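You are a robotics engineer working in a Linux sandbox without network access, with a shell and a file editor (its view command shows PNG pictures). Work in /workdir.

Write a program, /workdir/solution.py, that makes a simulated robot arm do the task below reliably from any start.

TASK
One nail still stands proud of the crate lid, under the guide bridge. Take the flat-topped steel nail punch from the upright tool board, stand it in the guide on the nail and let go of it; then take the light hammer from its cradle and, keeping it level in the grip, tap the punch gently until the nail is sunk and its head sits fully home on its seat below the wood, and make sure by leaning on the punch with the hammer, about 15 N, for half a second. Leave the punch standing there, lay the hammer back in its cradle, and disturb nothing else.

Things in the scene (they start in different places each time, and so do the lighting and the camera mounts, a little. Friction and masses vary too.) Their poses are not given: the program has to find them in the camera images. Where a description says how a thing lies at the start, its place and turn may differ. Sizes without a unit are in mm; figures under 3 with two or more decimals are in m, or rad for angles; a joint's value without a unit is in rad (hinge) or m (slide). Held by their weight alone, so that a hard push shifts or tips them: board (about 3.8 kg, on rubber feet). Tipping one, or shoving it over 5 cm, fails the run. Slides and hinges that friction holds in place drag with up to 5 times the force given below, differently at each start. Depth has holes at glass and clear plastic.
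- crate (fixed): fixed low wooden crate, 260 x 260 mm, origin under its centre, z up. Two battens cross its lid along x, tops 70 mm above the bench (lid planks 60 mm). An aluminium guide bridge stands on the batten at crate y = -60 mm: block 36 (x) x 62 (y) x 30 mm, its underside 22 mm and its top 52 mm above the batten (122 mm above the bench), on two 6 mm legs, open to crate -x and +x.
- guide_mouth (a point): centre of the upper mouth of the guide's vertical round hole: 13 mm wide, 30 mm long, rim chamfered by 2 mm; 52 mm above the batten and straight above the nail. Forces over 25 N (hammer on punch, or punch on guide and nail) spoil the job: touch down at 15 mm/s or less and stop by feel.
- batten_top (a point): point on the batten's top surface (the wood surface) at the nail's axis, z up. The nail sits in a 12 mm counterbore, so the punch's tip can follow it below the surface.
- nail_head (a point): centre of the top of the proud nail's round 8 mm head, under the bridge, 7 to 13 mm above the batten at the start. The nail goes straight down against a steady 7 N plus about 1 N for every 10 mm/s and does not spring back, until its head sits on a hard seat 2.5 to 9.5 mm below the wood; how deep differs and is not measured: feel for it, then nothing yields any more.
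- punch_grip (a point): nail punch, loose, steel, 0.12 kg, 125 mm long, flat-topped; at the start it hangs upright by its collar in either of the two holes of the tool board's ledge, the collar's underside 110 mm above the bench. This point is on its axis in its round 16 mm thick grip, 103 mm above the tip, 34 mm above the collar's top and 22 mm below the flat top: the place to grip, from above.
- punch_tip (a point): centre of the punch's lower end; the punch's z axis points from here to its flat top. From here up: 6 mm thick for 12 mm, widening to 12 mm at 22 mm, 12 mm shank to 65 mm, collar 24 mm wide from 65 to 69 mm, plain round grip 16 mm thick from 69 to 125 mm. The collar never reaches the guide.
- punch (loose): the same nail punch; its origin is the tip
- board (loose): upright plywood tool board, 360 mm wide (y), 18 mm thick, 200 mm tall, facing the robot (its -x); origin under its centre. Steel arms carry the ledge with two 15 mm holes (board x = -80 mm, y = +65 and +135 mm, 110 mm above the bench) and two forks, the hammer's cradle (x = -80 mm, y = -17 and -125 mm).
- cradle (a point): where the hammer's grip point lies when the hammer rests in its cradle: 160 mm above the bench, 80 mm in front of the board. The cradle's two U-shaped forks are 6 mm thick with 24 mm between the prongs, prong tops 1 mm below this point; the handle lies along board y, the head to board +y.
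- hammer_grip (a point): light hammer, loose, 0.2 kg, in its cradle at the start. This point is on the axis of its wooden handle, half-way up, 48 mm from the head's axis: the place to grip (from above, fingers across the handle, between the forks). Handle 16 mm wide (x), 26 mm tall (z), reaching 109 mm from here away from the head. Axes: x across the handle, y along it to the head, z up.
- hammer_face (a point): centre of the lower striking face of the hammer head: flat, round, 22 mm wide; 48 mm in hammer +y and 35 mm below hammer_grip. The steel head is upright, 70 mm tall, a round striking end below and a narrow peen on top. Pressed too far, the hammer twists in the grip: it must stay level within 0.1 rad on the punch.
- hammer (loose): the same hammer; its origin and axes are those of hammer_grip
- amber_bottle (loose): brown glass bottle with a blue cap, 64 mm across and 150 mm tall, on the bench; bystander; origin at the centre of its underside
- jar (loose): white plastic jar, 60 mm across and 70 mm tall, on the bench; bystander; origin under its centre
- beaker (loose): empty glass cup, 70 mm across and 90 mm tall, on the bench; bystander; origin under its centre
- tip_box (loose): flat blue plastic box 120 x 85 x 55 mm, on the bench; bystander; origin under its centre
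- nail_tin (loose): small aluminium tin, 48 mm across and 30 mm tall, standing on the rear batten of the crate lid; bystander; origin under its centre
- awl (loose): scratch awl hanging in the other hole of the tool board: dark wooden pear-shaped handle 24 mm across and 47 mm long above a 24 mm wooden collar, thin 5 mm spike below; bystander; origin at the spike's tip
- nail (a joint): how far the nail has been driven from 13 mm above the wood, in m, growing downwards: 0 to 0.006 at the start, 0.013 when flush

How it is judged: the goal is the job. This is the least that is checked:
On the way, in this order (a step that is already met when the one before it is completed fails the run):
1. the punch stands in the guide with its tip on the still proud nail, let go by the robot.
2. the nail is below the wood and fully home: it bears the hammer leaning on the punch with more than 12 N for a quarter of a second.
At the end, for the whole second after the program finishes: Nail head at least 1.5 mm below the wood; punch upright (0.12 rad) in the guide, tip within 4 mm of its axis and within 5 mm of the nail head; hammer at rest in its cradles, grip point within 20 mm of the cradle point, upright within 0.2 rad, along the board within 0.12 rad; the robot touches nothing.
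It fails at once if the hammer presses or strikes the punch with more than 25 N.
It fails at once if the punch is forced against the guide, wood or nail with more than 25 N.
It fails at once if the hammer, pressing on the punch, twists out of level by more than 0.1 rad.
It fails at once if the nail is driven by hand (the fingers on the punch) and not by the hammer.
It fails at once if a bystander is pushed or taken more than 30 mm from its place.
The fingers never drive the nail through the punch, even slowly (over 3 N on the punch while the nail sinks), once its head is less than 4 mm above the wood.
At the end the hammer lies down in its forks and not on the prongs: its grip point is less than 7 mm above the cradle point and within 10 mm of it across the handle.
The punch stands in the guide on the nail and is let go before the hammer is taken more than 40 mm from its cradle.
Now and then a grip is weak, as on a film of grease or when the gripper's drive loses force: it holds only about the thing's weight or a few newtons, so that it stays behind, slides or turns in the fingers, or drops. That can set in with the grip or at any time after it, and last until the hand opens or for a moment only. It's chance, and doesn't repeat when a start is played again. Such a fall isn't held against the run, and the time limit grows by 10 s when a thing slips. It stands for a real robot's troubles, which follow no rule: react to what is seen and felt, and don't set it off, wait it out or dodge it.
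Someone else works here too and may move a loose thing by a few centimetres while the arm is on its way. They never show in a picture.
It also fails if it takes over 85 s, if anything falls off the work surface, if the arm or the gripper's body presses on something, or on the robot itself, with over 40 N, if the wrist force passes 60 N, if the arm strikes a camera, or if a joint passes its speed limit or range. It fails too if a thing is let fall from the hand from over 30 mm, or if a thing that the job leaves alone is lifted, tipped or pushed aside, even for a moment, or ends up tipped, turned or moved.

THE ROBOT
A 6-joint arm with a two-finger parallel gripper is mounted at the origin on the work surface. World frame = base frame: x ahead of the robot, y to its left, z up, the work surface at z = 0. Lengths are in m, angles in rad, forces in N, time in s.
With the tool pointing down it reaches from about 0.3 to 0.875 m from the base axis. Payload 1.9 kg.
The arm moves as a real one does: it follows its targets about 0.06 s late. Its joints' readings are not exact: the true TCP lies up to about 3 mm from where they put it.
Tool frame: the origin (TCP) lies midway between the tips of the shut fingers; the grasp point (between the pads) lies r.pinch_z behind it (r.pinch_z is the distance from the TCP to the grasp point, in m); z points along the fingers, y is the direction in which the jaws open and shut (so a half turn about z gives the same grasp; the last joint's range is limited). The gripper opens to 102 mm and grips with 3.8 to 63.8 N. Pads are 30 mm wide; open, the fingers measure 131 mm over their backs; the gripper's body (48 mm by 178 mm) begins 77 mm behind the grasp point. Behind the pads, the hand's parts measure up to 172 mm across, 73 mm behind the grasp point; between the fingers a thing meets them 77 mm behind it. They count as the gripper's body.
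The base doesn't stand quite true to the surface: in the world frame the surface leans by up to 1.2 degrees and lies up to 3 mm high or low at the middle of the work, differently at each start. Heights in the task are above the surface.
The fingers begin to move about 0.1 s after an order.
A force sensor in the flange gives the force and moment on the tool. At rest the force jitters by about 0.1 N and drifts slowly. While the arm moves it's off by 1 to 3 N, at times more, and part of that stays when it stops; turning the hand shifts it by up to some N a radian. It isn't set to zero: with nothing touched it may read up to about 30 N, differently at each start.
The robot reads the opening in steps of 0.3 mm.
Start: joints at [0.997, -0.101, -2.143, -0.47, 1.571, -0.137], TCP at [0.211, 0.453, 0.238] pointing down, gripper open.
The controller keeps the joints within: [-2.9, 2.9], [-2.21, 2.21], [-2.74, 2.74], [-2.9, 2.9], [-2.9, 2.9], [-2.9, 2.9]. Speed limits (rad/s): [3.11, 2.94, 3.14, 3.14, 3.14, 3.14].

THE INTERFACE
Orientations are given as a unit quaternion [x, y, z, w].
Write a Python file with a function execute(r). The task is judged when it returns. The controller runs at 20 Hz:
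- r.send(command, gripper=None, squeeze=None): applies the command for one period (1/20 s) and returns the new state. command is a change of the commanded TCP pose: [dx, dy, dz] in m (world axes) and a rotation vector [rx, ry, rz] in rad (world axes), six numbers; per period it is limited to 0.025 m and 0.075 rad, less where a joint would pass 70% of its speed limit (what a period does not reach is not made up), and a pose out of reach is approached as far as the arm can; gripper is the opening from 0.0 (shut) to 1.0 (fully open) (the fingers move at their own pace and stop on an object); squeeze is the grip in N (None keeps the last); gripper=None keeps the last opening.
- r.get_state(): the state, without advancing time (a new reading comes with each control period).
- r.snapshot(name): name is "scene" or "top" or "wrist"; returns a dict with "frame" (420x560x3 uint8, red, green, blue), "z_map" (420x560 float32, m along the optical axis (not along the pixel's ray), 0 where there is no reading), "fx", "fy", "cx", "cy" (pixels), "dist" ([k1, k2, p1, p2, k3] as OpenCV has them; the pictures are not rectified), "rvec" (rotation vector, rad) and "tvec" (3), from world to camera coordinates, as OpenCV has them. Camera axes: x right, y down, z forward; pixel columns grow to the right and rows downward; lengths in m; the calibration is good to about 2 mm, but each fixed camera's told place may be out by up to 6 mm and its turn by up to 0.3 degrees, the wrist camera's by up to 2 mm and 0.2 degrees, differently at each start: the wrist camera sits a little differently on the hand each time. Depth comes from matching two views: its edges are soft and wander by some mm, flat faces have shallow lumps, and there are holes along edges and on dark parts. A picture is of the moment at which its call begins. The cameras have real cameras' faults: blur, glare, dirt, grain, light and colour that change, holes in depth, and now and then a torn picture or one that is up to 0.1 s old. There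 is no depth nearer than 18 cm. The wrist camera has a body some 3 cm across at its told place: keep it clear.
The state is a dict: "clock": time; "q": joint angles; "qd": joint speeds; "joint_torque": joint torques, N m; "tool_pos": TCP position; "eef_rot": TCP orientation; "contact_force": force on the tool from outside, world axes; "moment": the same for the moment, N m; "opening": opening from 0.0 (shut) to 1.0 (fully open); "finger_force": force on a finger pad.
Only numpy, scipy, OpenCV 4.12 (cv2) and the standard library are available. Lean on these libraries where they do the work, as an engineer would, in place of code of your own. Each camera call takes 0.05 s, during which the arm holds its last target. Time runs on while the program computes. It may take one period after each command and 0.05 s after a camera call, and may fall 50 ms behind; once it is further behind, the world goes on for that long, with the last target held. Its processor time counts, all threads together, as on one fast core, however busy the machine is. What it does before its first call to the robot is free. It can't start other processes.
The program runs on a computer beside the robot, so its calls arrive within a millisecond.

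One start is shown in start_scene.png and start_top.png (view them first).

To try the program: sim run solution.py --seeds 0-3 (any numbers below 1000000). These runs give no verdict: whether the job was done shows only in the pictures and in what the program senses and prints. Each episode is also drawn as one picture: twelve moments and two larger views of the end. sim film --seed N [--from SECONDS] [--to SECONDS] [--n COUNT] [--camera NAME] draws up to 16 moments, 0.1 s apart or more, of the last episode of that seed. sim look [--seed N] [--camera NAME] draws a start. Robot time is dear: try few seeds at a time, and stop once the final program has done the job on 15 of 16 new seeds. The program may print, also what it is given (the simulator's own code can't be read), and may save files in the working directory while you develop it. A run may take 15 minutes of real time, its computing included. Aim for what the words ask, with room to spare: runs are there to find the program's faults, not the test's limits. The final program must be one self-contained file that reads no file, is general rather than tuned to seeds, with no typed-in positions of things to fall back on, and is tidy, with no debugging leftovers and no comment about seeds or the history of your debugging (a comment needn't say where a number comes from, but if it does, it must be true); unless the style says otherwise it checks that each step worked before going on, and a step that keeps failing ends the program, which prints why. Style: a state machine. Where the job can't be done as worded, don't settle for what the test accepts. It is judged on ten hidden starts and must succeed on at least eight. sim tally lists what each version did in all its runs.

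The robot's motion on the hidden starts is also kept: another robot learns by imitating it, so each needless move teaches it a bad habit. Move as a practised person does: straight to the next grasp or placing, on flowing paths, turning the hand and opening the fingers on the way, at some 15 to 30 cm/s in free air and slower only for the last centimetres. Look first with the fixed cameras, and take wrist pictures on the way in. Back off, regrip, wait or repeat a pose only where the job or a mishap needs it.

View /workdir/start_scene.png

View /workdir/start_top.png

```bash
cd /workdir; ls -la; sim --help; sim run --help; sim look --help; sim film --help; nproc; python3 -V; python3 -c "import matplotlib"
```

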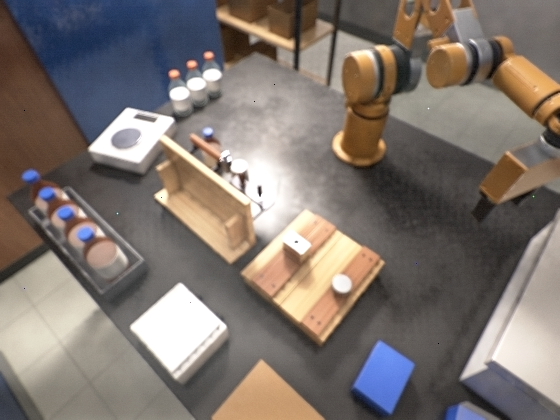

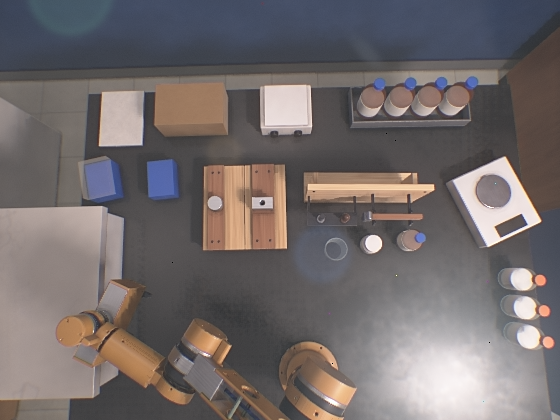

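```text
total 624
drwxr-xr-x  3 agent agent   4096 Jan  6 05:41 .
drwxr-xr-x 23 root  root    4096 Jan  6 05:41 ..
drwxr-xr-x  2 agent agent   4096 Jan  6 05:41 pics
-rw-r--r--  1 agent agent 345208 Jan  1  1970 start_scene.png
-rw-r--r--  1 agent agent 275612 Jan  1  1970 start_top.png
usage: sim [-h] {run,look,film,tally} ...

positional arguments:
  {run,look,film,tally}

options:
  -h, --help            show this help message and exit
usage: sim run [-h] [--seeds SEEDS] [--film] program

positional arguments:
  program

options:
  -h, --help     show this help message and exit
  --seeds SEEDS
  --film
usage: sim look [-h] [--seed SEED] [--camera CAMERA]

options:
  -h, --help       show this help message and exit
  --seed SEED
  --camera CAMERA
usage: sim film [-h] [--seed SEED] [--from START] [--to STOP] [--n N]
                [--camera CAMERA]

options:
  -h, --help       show this help message and exit
  --seed SEED
  --from START
  --to STOP
  --n N
  --camera CAMERA
4
Python 3.13.15
Traceback (most recent call last):
  File "<string>", line 1, in <module>
    import matplotlib
ModuleNotFoundError: No module named 'matplotlib'
```

```bash
cd /workdir; mkdir -p dev data; cat > dev/cap.py <<'E'
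import numpy as np, pickle, time, os
def execute(r):
    s=r.get_state(); print(s, r.pinch_z, [a for a in dir(r) if not a.startswith('_')])
    d={n:r.snapshot(n) for n in ('top','scene','wrist')}
    d['top2']=r.snapshot('top')
    d['s']=s
    n=len([f for f in os.listdir('/workdir/data') if f.startswith('cap')])
    pickle.dump(d,open('/workdir/data/cap_%d.pkl'%(time.time_ns()//1000000),'wb'))
    for n in ('top','scene','wrist'):
        print({k:v for k,v in d[n].items() if k not in('frame','z_map')})
E
sim run dev/cap.py --seeds 0-5; ls data pics
```

```text
seed 0: ran (1.5 s)
  peaks (forces smoothed over 0.04 s; joint_speed as a share of its limit): {'wrist_N': 0.03, 'joint_speed': 0.0}
  printed:
    {'clock': 0.0, 'q': array([ 0.99699472, -0.10089897, -2.14339951, -0.46979559,  1.5708049 ,
           -0.13701666]), 'qd': array([ 6.33828629e-04, -3.85115262e-04, -1.51702946e-03, -7.59226261e-04,
           -9.33882462e-04, -6.27740286e-05]), 'joint_torque': array([-1.33875349e-02, -1.58419854e+01,  1.91979802e+01, -4.50220374e+00,
           -1.89107929e-02,  1.02911237e-02]), 'tool_pos': array([0.21123168, 0.45263559, 0.23770579]), 'eef_rot': array([ 8.43512641e-01,  5.37108475e-01, -8.69227811e-04,  3.93920057e-04]), 'contact_force': array([  5.91938094,  11.21420141, -18.7733985 ]), 'moment': array([ 0.2724097 , -0.34044337, -0.11691348]), 'finger_force': 0.0, 'opening': 0.9989603766182817} 0.0115 ['Unreachable', 'get_state', 'pinch_z', 'send', 'snapshot']
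    {'fx': 378.0991666666667, 'fy': 377.6208333333334, 'cx': 283.57166666666666, 'cy': 209.75083333333333, 'dist': array([-0.0562 ,  0.06441,  0.0006 ,  0.00081, -0.02084]), 'rvec': array([ 2.11183899, -2.12915272,  0.18756632]), 'tvec': array([0.05103914, 0.52100868, 1.16452497])}
    {'fx': 335.42249999999996, 'fy': 335.1425, 'cx': 276.02625, 'cy': 216.99, 'dist': array([0., 0., 0., 0., 0.]), 'rvec': array([ 1.15602032,  2.54375473, -0.74160202]), 'tvec': array([ 0.2741111 , -0.28470524,  1.2459073 ])}
    {'fx': 343.5075, 'fy': 342.60625, 'cx': 277.67125000000004, 'cy': 212.4225, 'dist': array([-5.113e-02,  5.475e-02, -3.000e-05,  4.200e-04, -1.768e-02]), 'rvec': array([-2.8027407 ,  0.62311574,  0.08718748]), 'tvec': array([0.01098793, 0.44611485, 0.54995245])}
seed 1: ran (1.5 s)
  peaks (forces smoothed over 0.04 s; joint_speed as a share of its limit): {'wrist_N': 0.02, 'joint_speed': 0.0}
  printed:
    {'clock': 0.0, 'q': array([ 0.99700947, -0.10090383, -2.1434168 , -0.46977843,  1.57080959,
           -0.13699601]), 'qd': array([-0.00031301,  0.00018484, -0.0011959 , -0.00019693,  0.00125708,
            0.00065098]), 'joint_torque': array([-2.66677191e-01, -1.53627713e+01,  1.93745409e+01, -4.53379692e+00,
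            1.89314165e-03,  2.39045143e-02]), 'tool_pos': array([0.21121816, 0.45263019, 0.23769541]), 'eef_rot': array([ 8.43514216e-01,  5.37105975e-01, -8.83642857e-04,  3.97968201e-04]), 'contact_force': array([  1.62498925, -10.80693438,  -4.84410742]), 'moment': array([-0.1119805 ,  0.04832473, -0.13732911]), 'finger_force': 0.0, 'opening': 0.9989603766182817} 0.0115 ['Unreachable', 'get_state', 'pinch_z', 'send', 'snapshot']
    {'fx': 378.0991666666667, 'fy': 377.6208333333334, 'cx': 283.57166666666666, 'cy': 209.75083333333333, 'dist': array([-0.0562 ,  0.06441,  0.0006 ,  0.00081, -0.02084]), 'rvec': array([ 2.10653333, -2.14943853,  0.18753847]), 'tvec': array([0.07298875, 0.51760936, 1.18993192])}
    {'fx': 335.42249999999996, 'fy': 335.1425, 'cx': 276.02625, 'cy': 216.99, 'dist': array([0., 0., 0., 0., 0.]), 'rvec': array([ 1.21163048,  2.48814224, -0.75678156]), 'tvec': array([ 0.2458785 , -0.30241266,  1.22026623])}
    {'fx': 343.5075, 'fy': 342.60625, 'cx': 277.67125000000004, 'cy': 212.4225, 'dist': array([-5.113e-02,  5.475e-02, -3.000e-05,  4.200e-04, -1.768e-02]), 'rvec': array([-2.80272597,  0.62310125,  0.08719861]), 'tvec': array([0.01099236, 0.4461014 , 0.54995597])}
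seed 2: ran (1.5 s)
  peaks (forces smoothed over 0.04 s; joint_speed as a share of its limit): {'wrist_N': 0.02, 'joint_speed': 0.0}
  printed:
    {'clock': 0.0, 'q': array([ 0.99701123, -0.10088891, -2.14340394, -0.4697983 ,  1.57079774,
           -0.13698999]), 'qd': array([-0.00032832, -0.00052503,  0.00076471,  0.0012666 ,  0.00140749,
           -0.00086683]), 'joint_torque': array([ 4.84481748e-02, -1.60160009e+01,  1.91582275e+01, -4.49683055e+00,
           -1.46066963e-02, -1.85780482e-02]), 'tool_pos': array([0.21122477, 0.45263677, 0.23769904]), 'eef_rot': array([ 8.43515366e-01,  5.37104184e-01, -8.73080840e-04,  3.99648880e-04]), 'contact_force': array([ -0.44403274,  -4.02265244, -16.14172288]), 'moment': array([ 0.15650628,  0.21043663, -0.05598286]), 'finger_force': 0.0, 'opening': 0.9989603766182817} 0.0115 ['Unreachable', 'get_state', 'pinch_z', 'send', 'snapshot']
    {'fx': 378.0991666666667, 'fy': 377.6208333333334, 'cx': 283.57166666666666, 'cy': 209.75083333333333, 'dist': array([-0.0562 ,  0.06441,  0.0006 ,  0.00081, -0.02084]), 'rvec': array([ 2.14248734, -2.1092034 ,  0.21878608]), 'tvec': array([0.03922513, 0.52458414, 1.185735  ])}
    {'fx': 335.42249999999996, 'fy': 335.1425, 'cx': 276.02625, 'cy': 216.99, 'dist': array([0., 0., 0., 0., 0.]), 'rvec': array([ 1.17290324,  2.53921241, -0.77298839]), 'tvec': array([ 0.29427577, -0.29238934,  1.2415319 ])}
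    {'fx': 343.5075, 'fy': 342.60625, 'cx': 277.67125000000004, 'cy': 212.4225, 'dist': array([-5.113e-02,  5.475e-02, -3.000e-05,  4.200e-04, -1.768e-02]), 'rvec': array([-2.80274041,  0.62311813,  0.08718649]), 'tvec': array([0.01099286, 0.44611506, 0.54995198])}
seed 3: ran (1.5 s)
  peaks (forces smoothed over 0.04 s; joint_speed as a share of its limit): {'wrist_N': 0.02, 'joint_speed': 0.0}
  printed:
    {'clock': 0.0, 'q': array([ 0.9969954 , -0.10088888, -2.14341102, -0.46980258,  1.57080972,
           -0.13700014]), 'qd': array([-0.00063068,  0.00062501,  0.00038009,  0.00021109, -0.00046534,
           -0.00066901]), 'joint_torque': array([ 3.26825139e-01, -1.61073561e+01,  1.91332343e+01, -4.46549312e+00,
            1.73940193e-02, -3.65586229e-03]), 'tool_pos': array([0.21122852, 0.45263345, 0.23769617]), 'eef_rot': array([ 8.43516891e-01,  5.37101787e-01, -8.76868306e-04,  3.94780002e-04]), 'contact_force': array([5.32846585, 0.06588513, 0.66814788]), 'moment': array([ 0.00102639, -0.07115601, -0.03099055]), 'finger_force': 0.0, 'opening': 0.9989603766182817} 0.0115 ['Unreachable', 'get_state', 'pinch_z', 'send', 'snapshot']
    {'fx': 378.0991666666667, 'fy': 377.6208333333334, 'cx': 283.57166666666666, 'cy': 209.75083333333333, 'dist': array([-0.0562 ,  0.06441,  0.0006 ,  0.00081, -0.02084]), 'rvec': array([ 2.14503096, -2.09779825,  0.17540684]), 'tvec': array([0.06287889, 0.50032907, 1.18837701])}
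    {'fx': 335.42249999999996, 'fy': 335.1425, 'cx': 276.02625, 'cy': 216.99, 'dist': array([0., 0., 0., 0., 0.]), 'rvec': array([ 1.19980446,  2.54500276, -0.75646175]), 'tvec': array([ 0.28695081, -0.3026183 ,  1.22959665])}
    {'fx': 343.5075, 'fy': 342.60625, 'cx': 277.67125000000004, 'cy': 212.4225, 'dist': array([-5.113e-02,  5.475e-02, -3.000e-05,  4.200e-04, -1.768e-02]), 'rvec': array([-2.80273796,  0.62313149,  0.08717756]), 'tvec': array([0.01098566, 0.44611709, 0.54995256])}
seed 4: ran (1.5 s)
  peaks (forces smoothed over 0.04 s; joint_speed as a share of its limit): {'wrist_N': 0.02, 'joint_speed': 0.0}
  printed:
    {'clock': 0.0, 'q': array([ 0.99700874, -0.10090314, -2.14341371, -0.46976647,  1.57080922,
           -0.13700063]), 'qd': array([-1.13772328e-04,  2.68929325e-04, -4.06398959e-09, -9.03843264e-04,
           -5.63072407e-04,  1.25721928e-04]), 'joint_torque': array([-1.87754212e-01, -1.54219821e+01,  1.93511073e+01, -4.52754098e+00,
           -4.14285345e-02, -1.41897013e-02]), 'tool_pos': array([0.21121766, 0.45262859, 0.23769419]), 'eef_rot': array([ 8.43513167e-01,  5.37107614e-01, -8.87916327e-04,  4.00128987e-04]), 'contact_force': array([-13.36036796,  -1.19685897,  -3.99565683]), 'moment': array([ 0.01110409,  0.41224789, -0.15213469]), 'finger_force': 0.0, 'opening': 0.9989603766182817} 0.0115 ['Unreachable', 'get_state', 'pinch_z', 'send', 'snapshot']
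    {'fx': 378.0991666666667, 'fy': 377.6208333333334, 'cx': 283.57166666666666, 'cy': 209.75083333333333, 'dist': array([-0.0562 ,  0.06441,  0.0006 ,  0.00081, -0.02084]), 'rvec': array([ 2.13176322, -2.10901779,  0.18320938]), 'tvec': array([0.06215424, 0.52292894, 1.19238659])}
    {'fx': 335.42249999999996, 'fy': 335.1425, 'cx': 276.02625, 'cy': 216.99, 'dist': array([0., 0., 0., 0., 0.]), 'rvec': array([ 1.20644086,  2.48031061, -0.79904156]), 'tvec': array([ 0.23730088, -0.28048381,  1.26622918])}
    {'fx': 343.5075, 'fy': 342.60625, 'cx': 277.67125000000004, 'cy': 212.4225, 'dist': array([-5.113e-02,  5.475e-02, -3.000e-05,  4.200e-04, -1.768e-02]), 'rvec': array([-2.80272449,  0.62310473,  0.08719669]), 'tvec': array([0.01099072, 0.44610145, 0.54995624])}
seed 5: ran (1.5 s)
  peaks (forces smoothed over 0.04 s; joint_speed as a share of its limit): {'wrist_N': 0.02, 'joint_speed': 0.0}
  printed:
    {'clock': 0.0, 'q': array([ 0.99700599, -0.10089657, -2.14340804, -0.46981323,  1.57081128,
           -0.13701047]), 'qd': array([ 0.0001168 ,  0.00127439, -0.00041944, -0.00101541,  0.00069391,
           -0.0003086 ]), 'joint_torque': array([-2.66211440e-02, -1.61012758e+01,  1.91199740e+01, -4.47471450e+00,
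           -5.01379374e-02,  1.19850538e-02]), 'tool_pos': array([0.21122566, 0.45263937, 0.2377038 ]), 'eef_rot': array([ 8.43511281e-01,  5.37110616e-01, -8.67505083e-04,  3.89626349e-04]), 'contact_force': array([  2.49843162, -13.16549441,  -2.5987521 ]), 'moment': array([-0.7926881 , -0.25937192,  0.54630461]), 'finger_force': 0.0, 'opening': 0.9989603766182817} 0.0115 ['Unreachable', 'get_state', 'pinch_z', 'send', 'snapshot']
    {'fx': 378.0991666666667, 'fy': 377.6208333333334, 'cx': 283.57166666666666, 'cy': 209.75083333333333, 'dist': array([-0.0562 ,  0.06441,  0.0006 ,  0.00081, -0.02084]), 'rvec': array([ 2.10986089, -2.1440765 ,  0.19382011]), 'tvec': array([0.05745525, 0.50992316, 1.17715329])}
    {'fx': 335.42249999999996, 'fy': 335.1425, 'cx': 276.02625, 'cy': 216.99, 'dist': array([0., 0., 0., 0., 0.]), 'rvec': array([ 1.1193397 ,  2.55941504, -0.73780691]), 'tvec': array([ 0.30594652, -0.28129031,  1.22722257])}
    {'fx': 343.5075, 'fy': 342.60625, 'cx': 277.67125000000004, 'cy': 212.4225, 'dist': array([-5.113e-02,  5.475e-02, -3.000e-05,  4.200e-04, -1.768e-02]), 'rvec': array([-2.80274325,  0.62311551,  0.08718795]), 'tvec': array([0.01099276, 0.44611629, 0.5499513 ])}
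6 run
data:
cap_1799214111323.pkl
cap_1799214111479.pkl
cap_1799214111765.pkl
cap_1799214111790.pkl
cap_1799214114994.pkl
cap_1799214115585.pkl

pics:
```

```bash
cd /workdir; cat > dev/v1.py <<'E'
import pickle,glob,cv2,numpy as np
fs=sorted(glob.glob('data/cap_*'))
D=[pickle.load(open(f,'rb')) for f in fs]
for n in('top','scene'):
    ims=[d[n]['frame'][...,::-1] for d in D]
    cv2.imwrite(f'pics/all_{n}.png',np.vstack([np.hstack(ims[:3]),np.hstack(ims[3:6])]))
def ortho(s,res=0.002):
    K=np.array([[s['fx'],0,s['cx']],[0,s['fy'],s['cy']],[0,0,1]])
    v,u=np.mgrid[:420,:560]
    n=cv2.undistortPoints(np.stack([u,v],-1).reshape(-1,1,2).astype(float),K,s['dist']).reshape(420,560,2)
    z=s['z_map'];P=np.dstack([n*z[...,None],z]);R=cv2.Rodrigues(s['rvec'])[0]
    print(-R.T@s['tvec'])
    return (P-s['tvec'])@R
out=[]
for d in D:
    s=d['top'];W=ortho(s);h=np.clip(W[...,2]/0.22*255,0,255).astype(np.uint8);c=cv2.applyColorMap(h,cv2.COLORMAP_TURBO);c[s['z_map']==0]=0
    out.append(cv2.resize(np.hstack([c[130:300,130:480],s['frame'][130:300,130:480,::-1]]),None,fx=2.5,fy=2.5,interpolation=cv2.INTER_NEAREST))
cv2.imwrite('pics/h.png',np.vstack(out[:3]))
for d in D: ortho(d['scene'])
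from scipy.spatial.transform import Rotation as Ro
s=D[0]['wrist'];st=D[0]['s'];R=cv2.Rodrigues(s['rvec'])[0];T=Ro.from_quat(st['eef_rot']).as_matrix()
print(T.T@(-R.T@s['tvec']-st['tool_pos']),T.T@R.T,T)
cv2.imwrite('pics/w.png',np.hstack([d['wrist']['frame'][...,::-1] for d in D[:2]]))
E
python3 dev/v1.py
```

View /workdir/pics/all_top.png

View /workdir/pics/all_scene.png

View /workdir/pics/h.png

View /workdir/pics/w.png

```text
[0.27963373 0.05454115 1.25910806]
[0.28721517 0.06106646 1.26351611]
[0.29816815 0.03726499 1.24091922]
[0.30112661 0.06303458 1.26274867]
[0.29616735 0.05301553 1.26829723]
[0.29064905 0.05201148 1.24973218]
[0.88292597 0.37647033 0.87437883]
[0.89792502 0.38487025 0.87126159]
[0.88199156 0.38092003 0.88626733]
[0.89834401 0.37026942 0.83476819]
[0.90795403 0.40962054 0.86379957]
[0.88832922 0.3636424  0.87030922]
[ 0.0792168  -0.01027927 -0.17012994] [[-8.08323121e-04 -9.62718969e-01 -2.70502371e-01]
 [ 9.99999651e-01 -7.21184615e-04 -4.21529500e-04]
 [ 2.10732297e-04 -2.70502618e-01  9.62719216e-01]] [[ 4.23041802e-01  9.06109552e-01 -1.05523236e-03]
 [ 9.06108167e-01 -4.23043028e-01 -1.60794227e-03]
 [-1.90338054e-03 -2.75927868e-04 -9.99998151e-01]]
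```

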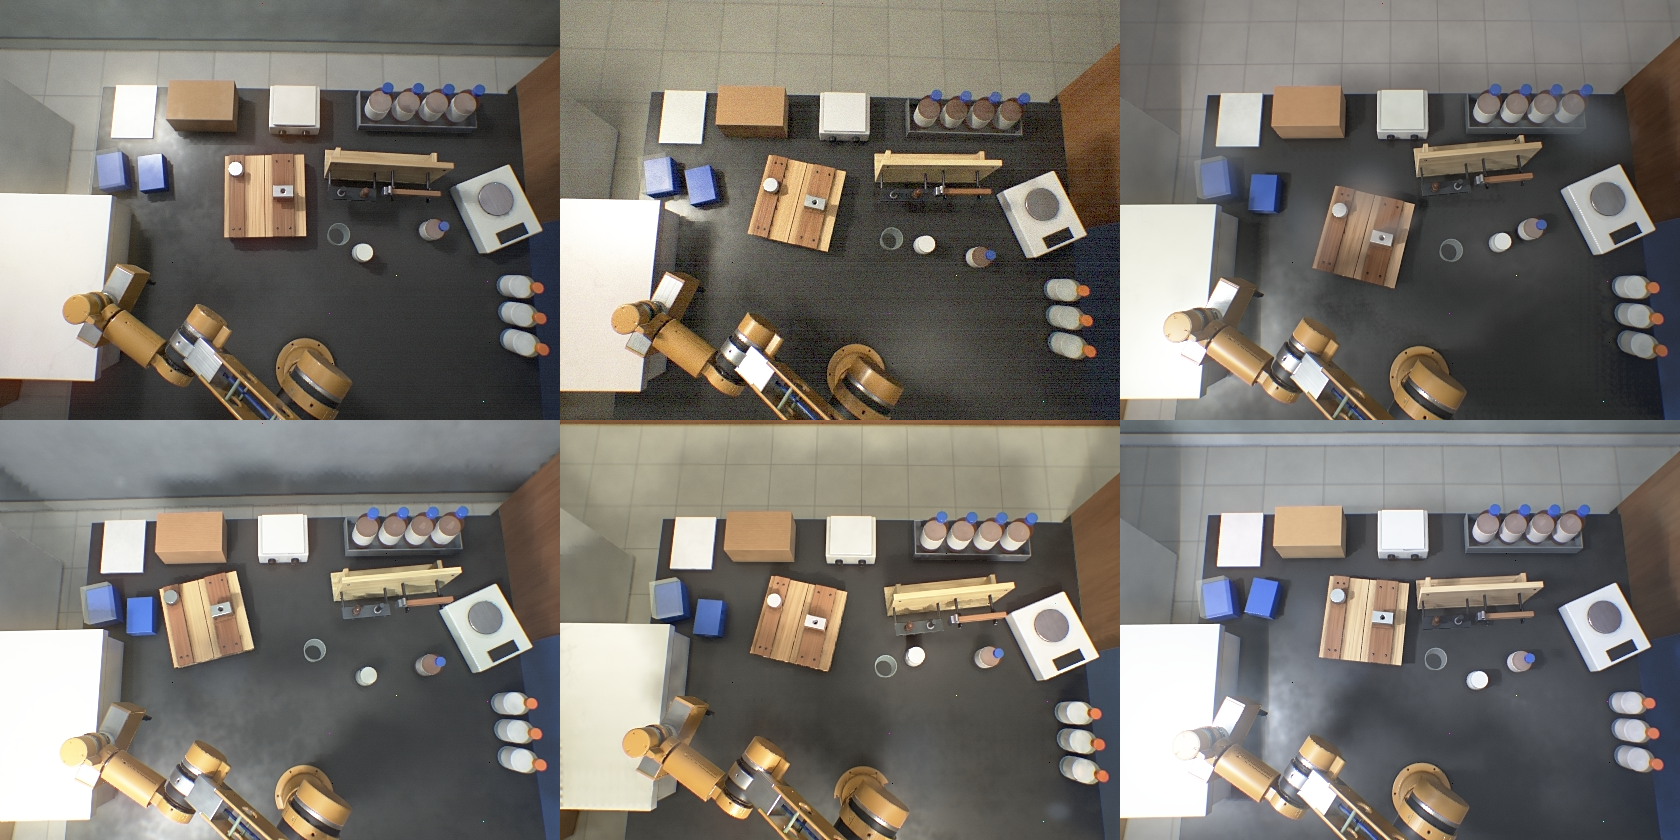

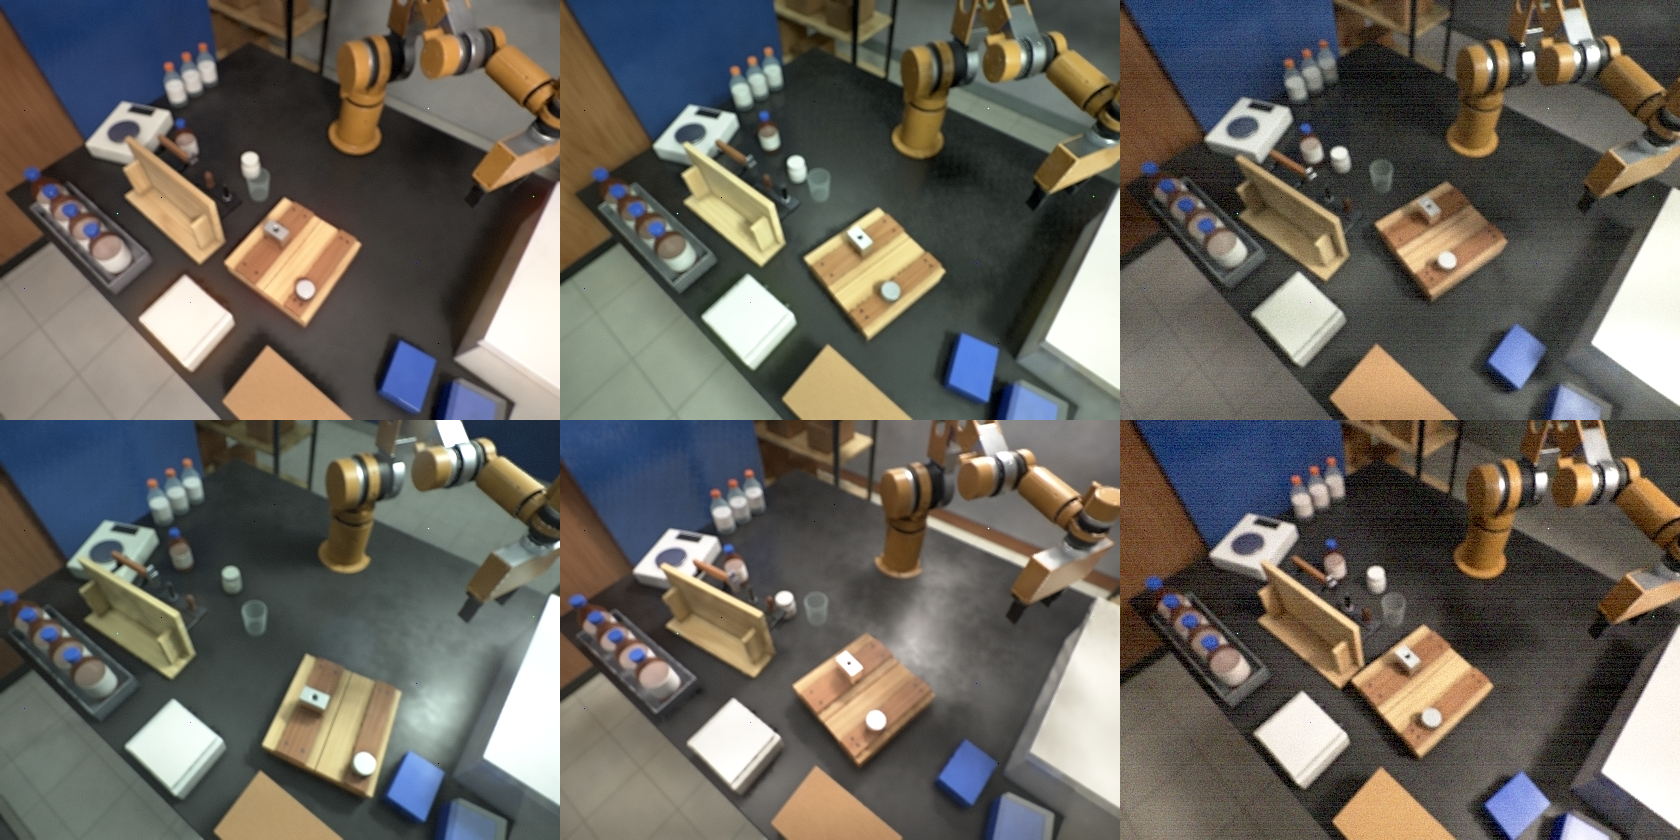

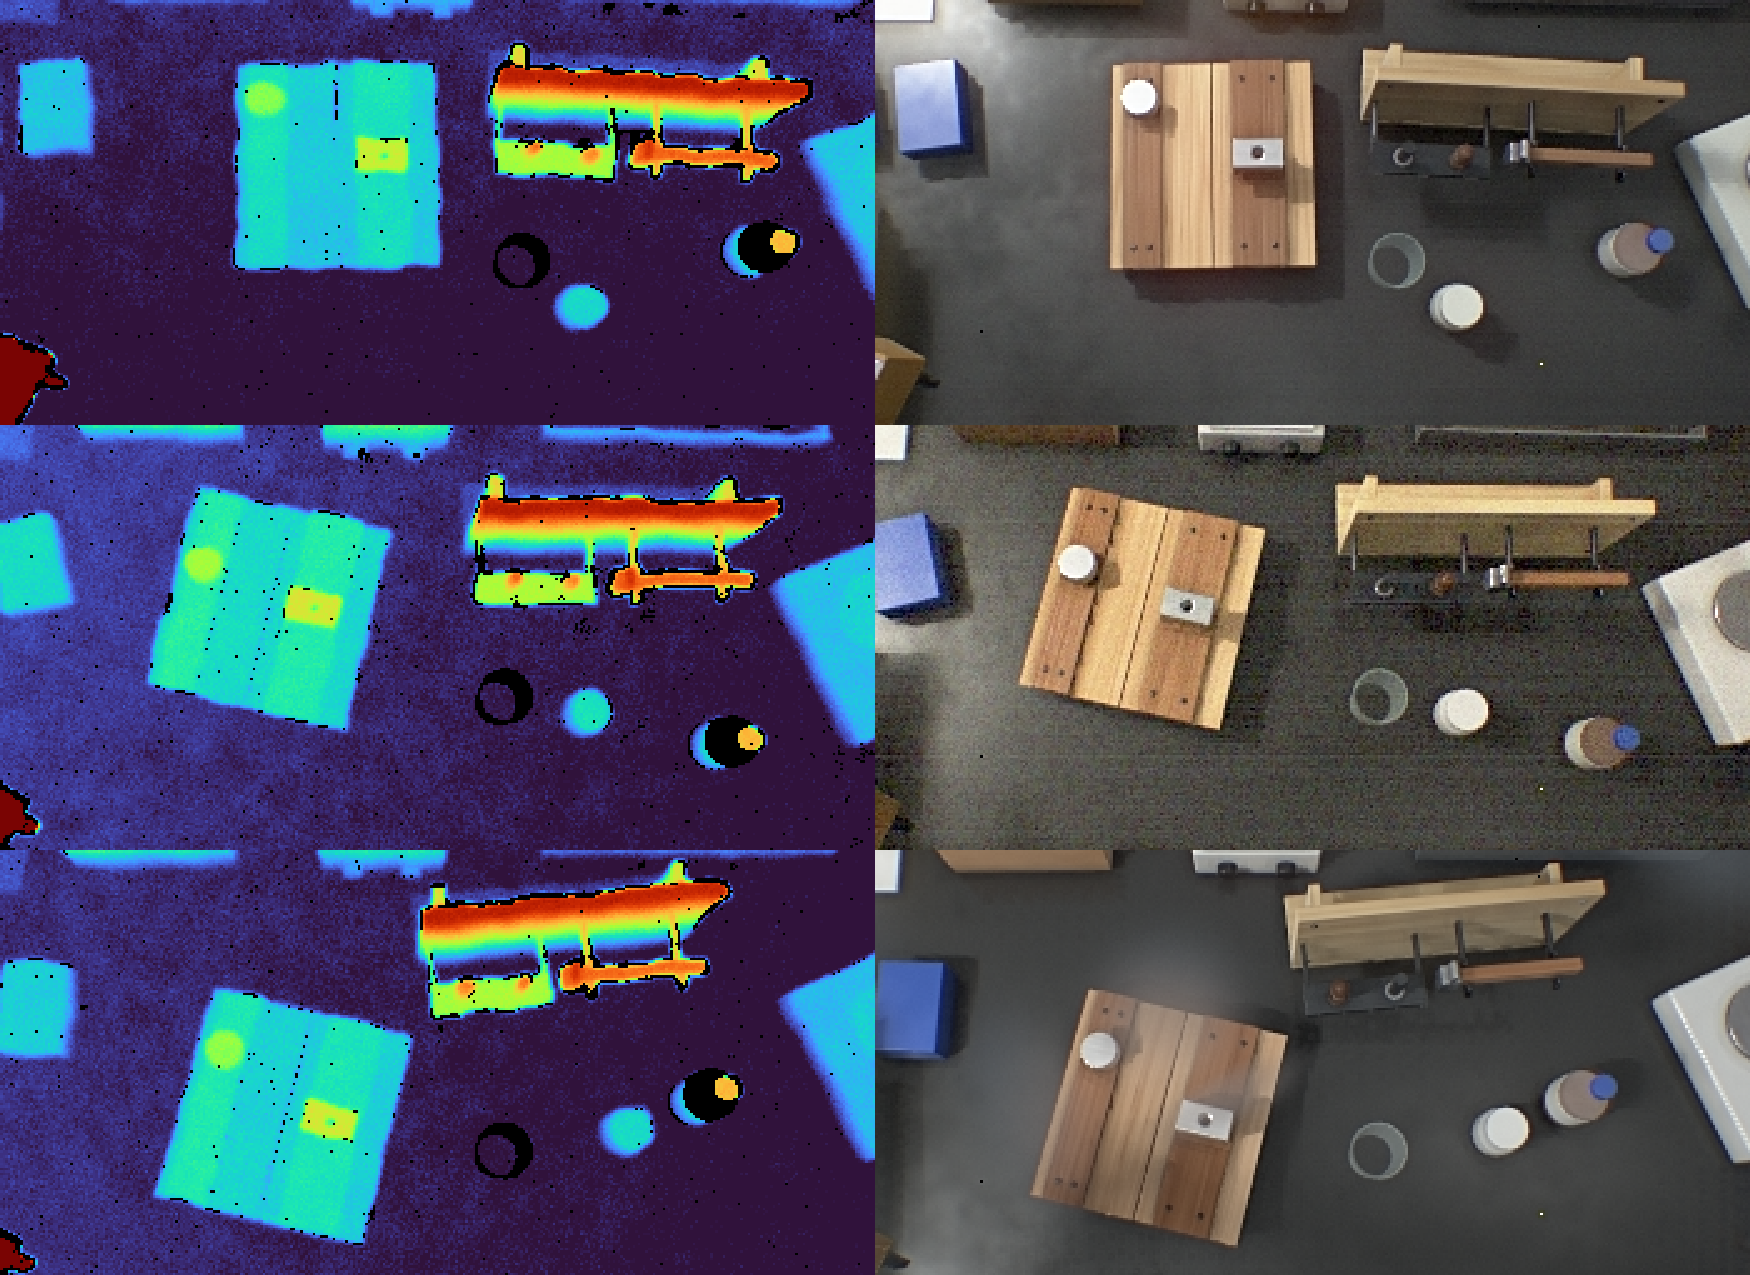

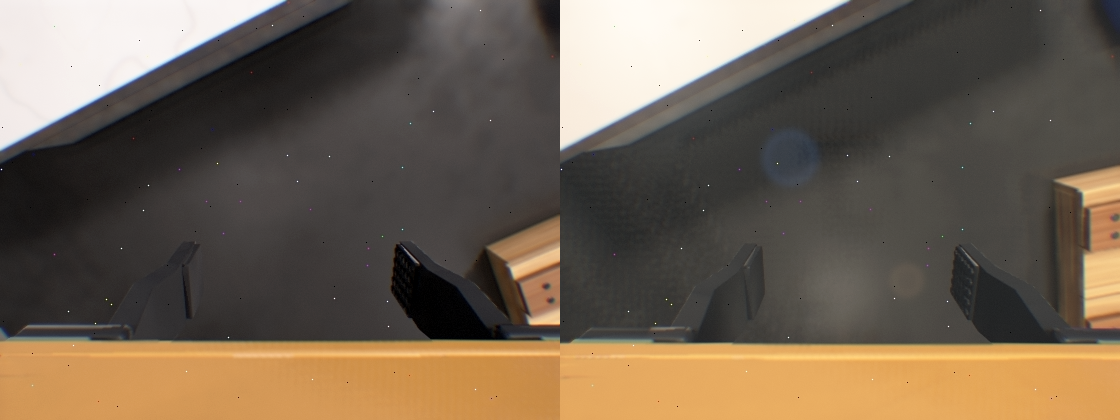

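```bash
cd /workdir; cat > dev/base.py <<'E'
import numpy as np, cv2, pickle, time, os
from scipy.spatial.transform import Rotation as Rot
cv2.setNumThreads(1)
DT=0.05
_rays={}
class View:
    def __init__(s,snap):
        s.img=snap['frame'];s.z=snap['z_map']
        s.K=np.array([[snap['fx'],0,snap['cx']],[0,snap['fy'],snap['cy']],[0,0,1.]]);s.dist=np.asarray(snap['dist'],float)
        s.rvec=np.asarray(snap['rvec'],float);s.tvec=np.asarray(snap['tvec'],float)
        s.R=cv2.Rodrigues(s.rvec)[0];s.eye=-s.R.T@s.tvec
    def cloud(s,step=1):
        key=(s.K.tobytes(),s.dist.tobytes())
        if key not in _rays:
            v,u=np.mgrid[:420,:560]
            n=cv2.undistortPoints(np.dstack([u,v]).reshape(-1,1,2).astype(np.float32),s.K,s.dist).reshape(420,560,2)
            _rays[key]=np.dstack([n,np.ones((420,560),np.float32)])
        z=s.z[::step,::step];ok=z>0
        return (_rays[key][::step,::step][ok]*z[ok,None])@s.R+s.eye
    def project(s,P):
        return cv2.projectPoints(np.asarray(P,float).reshape(-1,3),s.rvec,s.tvec,s.K,s.dist)[0].reshape(-1,2)
def bench(P):
    Q=P[(abs(P[:,2])<0.03)&(np.hypot(P[:,0]-0.45,P[:,1])<0.5)][::5]
    A=np.c_[Q[:,:2],np.ones(len(Q))];k=np.ones(len(Q),bool)
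    for t in(.012,.006,.004,.003):
        c=np.linalg.lstsq(A[k],Q[k,2],rcond=None)[0];k=abs(A@c-Q[:,2])<t
    n=np.array([-c[0],-c[1],1]);n/=np.linalg.norm(n)
    return Rot.align_vectors([n],[[0,0,1]])[0].as_matrix(),np.array([0,0,c[2]])
def blobs(xy,cell=.005):
    ij=((xy-xy.min(0))/cell).astype(int)+2;m=np.zeros(ij.max(0)+3,np.uint8);m[ij[:,0],ij[:,1]]=1
    n,lab=cv2.connectedComponents(cv2.dilate(m,np.ones((2,2),np.uint8)));l=lab[ij[:,0],ij[:,1]]
    return [xy[l==i] for i in np.flatnonzero(np.bincount(l)>20)]
def rect(xy):
    c=xy.mean(0);w,V=np.linalg.eigh(np.cov(xy.T));a=V[:,1]*np.sign(V[1,1]);b=np.array([a[1],-a[0]])
    u=(xy-c)@a;lo,hi=np.percentile(u,[.5,99.5])
    return c+a*(lo+hi)/2,np.arctan2(b[1],b[0]),hi-lo,np.sqrt(12*w[0])
def coarse(snap):
    P=View(snap).cloud();R,o=bench(P);B=(P-o)@R;B=B[(np.hypot(B[:,0],B[:,1])<.95)&(B[:,0]>.2)]
    g=b=None
    for q in blobs(B[(B[:,2]>.111)&(B[:,2]<.135),:2]):
        c,y,L,W=rect(q)
        if .045<L<.08 and .022<W<.05:
            d=np.linalg.norm(B[:,:2]-c,axis=1);h=B[(d>.045)&(d<.065),2]
            if np.mean((h>.05)&(h<.08))>.7:g=(c,y,L,W)
    for q in blobs(B[(B[:,2]>.19)&(B[:,2]<.215),:2]):
        c,y,L,W=rect(q)
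        if .32<L<.4 and W<.04:b=(c,y,L,W)
    return R,o,g,b
E
cat > dev/t.py <<'E'
from base import *
import glob
for f in sorted(glob.glob('data/cap_*')):
    d=pickle.load(open(f,'rb'))
    for k in('top','top2'):
        t=time.time();R,o,g,b=coarse(d[k]);print(R[:2,2].round(4),o.round(4)[2],np.hstack(g).round(4),np.hstack(b).round(4),round(time.time()-t,3))
E
python3 dev/t.py
cat dev/base.py > dev/e1.py; cat >> dev/e1.py <<'E'
def execute(r):
    s=r.get_state();log=[];pics={}
    top=r.snapshot('top');Rb,o,g,b=coarse(top);pics['top']=(top,s)
    cmd=[s['tool_pos'].copy(),Rot.from_quat(s['eef_rot'])]
    def step(p,R,**k):
        st=r.send(np.r_[p-cmd[0],(R*cmd[1].inv()).as_rotvec()],**k);cmd[:]=[p,R];log.append((p,R.as_quat(),st));return st
    def go(p,yaw,v=.25,hold=4,**k):
        p=Rb@np.array(p)+o;R=Rot.from_matrix(Rb)*Rot.from_euler('z',yaw)*Rot.from_euler('x',np.pi)
        p0,R0=cmd;w=(R*R0.inv()).as_rotvec();n=int(max(np.linalg.norm(p-p0)/v*1.5,np.linalg.norm(w)*1.5,.4)/DT)
        for i in range(1,n+1):
            u=i/n;u=u*u*(3-2*u);step(p0+(p-p0)*u,Rot.from_rotvec(w*u)*R0,**k)
        for i in range(hold):step(p,R)
    def pic(n): pics[n]=(r.snapshot('wrist'),r.get_state())
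    by=b[1];Y=by+np.pi/2;ex=np.array([np.cos(by),np.sin(by)]);ey=np.array([-ex[1],ex[0]])
    bp=lambda x,y,z:[*(b[0]+x*ex+y*ey),z]
    go([*g[0],.24],Y,gripper=.45);pic('g24');pics['topg']=(r.snapshot('top'),r.get_state())
    go(bp(-.08,.135,.27),Y);pic('p27')
    go(bp(-.08,.065,.22),Y);pic('p22')
    go(bp(-.08,-.043,.27),Y);pic('h27')
    go(bp(-.08,-.043,.22),Y);pic('h22')
    pickle.dump(dict(log=log,pics=pics,co=(Rb,o,g,b)),open('/workdir/data/e1_%d.pkl'%(g[0][0]*1e4),'wb'))
    print(r.get_state()['q'])
E
sim run dev/e1.py --seeds 0-2
```

```text
[-0.0188 -0.0023] -0.009 [ 0.5453  0.0795 -0.0254  0.0575  0.0375] [ 0.6203 -0.2398 -0.0354  0.3539  0.0163] 0.065
[-0.0193 -0.002 ] -0.009 [0.5443 0.0793 0.023  0.0559 0.0375] [ 0.62   -0.2374 -0.0321  0.348   0.0159] 0.029
[-0.0067 -0.0148] 0.0023 [ 0.5324  0.1398 -0.1949  0.0601  0.0352] [ 0.6417 -0.2357  0.0189  0.3462  0.0154] 0.026
[-0.0066 -0.0145] 0.0024 [ 0.5317  0.141  -0.1224  0.0588  0.0336] [ 0.6421 -0.2367  0.0205  0.3509  0.0159] 0.027
[ 0.0007 -0.0124] 0.0029 [ 0.4241  0.1162 -0.3069  0.0588  0.0341] [ 0.6651 -0.1732  0.101   0.3469  0.016 ] 0.031
[ 0.0009 -0.0128] 0.0031 [ 0.4234  0.1158 -0.2984  0.0585  0.0353] [ 0.6652 -0.1713  0.1072  0.3477  0.0164] 0.026
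[ 0.018  -0.0044] 0.0101 [0.5727 0.2572 0.2412 0.0582 0.0341] [ 0.6464 -0.2865  0.0799  0.3468  0.016 ] 0.03
[ 0.0184 -0.0038] 0.0102 [0.5729 0.2563 0.2768 0.0576 0.0349] [ 0.646  -0.2864  0.0756  0.3489  0.0156] 0.025
[0.014  0.0039] 0.005 [ 0.5314  0.1546 -0.3301  0.062   0.0371] [ 0.611  -0.2569  0.1159  0.3506  0.015 ] 0.023
[0.0142 0.004 ] 0.0049 [ 0.5306  0.1548 -0.279   0.0606  0.0375] [ 0.6116 -0.2583  0.1162  0.3486  0.0157] 0.022
[ 0.0005 -0.0175] -0.0034 [ 0.5373  0.1182 -0.1105  0.0586  0.0356] [ 0.6053 -0.175   0.0397  0.3499  0.0162] 0.025
[ 0.0007 -0.0172] -0.0031 [ 0.5386  0.1156 -0.0543  0.0589  0.0353] [ 0.6052 -0.1762  0.039   0.3484  0.0157] 0.026
seed 0: ran (7.95 s)
  peaks (forces smoothed over 0.04 s; joint_speed as a share of its limit): {'wrist_N': 1.74, 'joint_speed': 0.3}
  printed:
    [-0.47880862  0.28534583 -1.76729167 -0.47545886  1.58319558 -2.15125013]
seed 1: ran (9.2 s)
  peaks (forces smoothed over 0.04 s; joint_speed as a share of its limit): {'wrist_N': 1.8, 'joint_speed': 0.24}
  printed:
    [-0.62958219  0.37704389 -1.63974554 -0.42844997  1.56542782 -2.28124762]
seed 2: ran (8.35 s)
  peaks (forces smoothed over 0.04 s; joint_speed as a share of its limit): {'wrist_N': 1.81, 'joint_speed': 0.25}
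  printed:
    [-0.58230898  0.27188238 -1.78055053 -0.47894197  1.58834734 -2.17263121]
seed 0 drawn, picture: /workdir/pics/film_9_0.png
seed 1 drawn, picture: /workdir/pics/film_9_1.png
seed 2 drawn, picture: /workdir/pics/film_9_2.png
3 run
```

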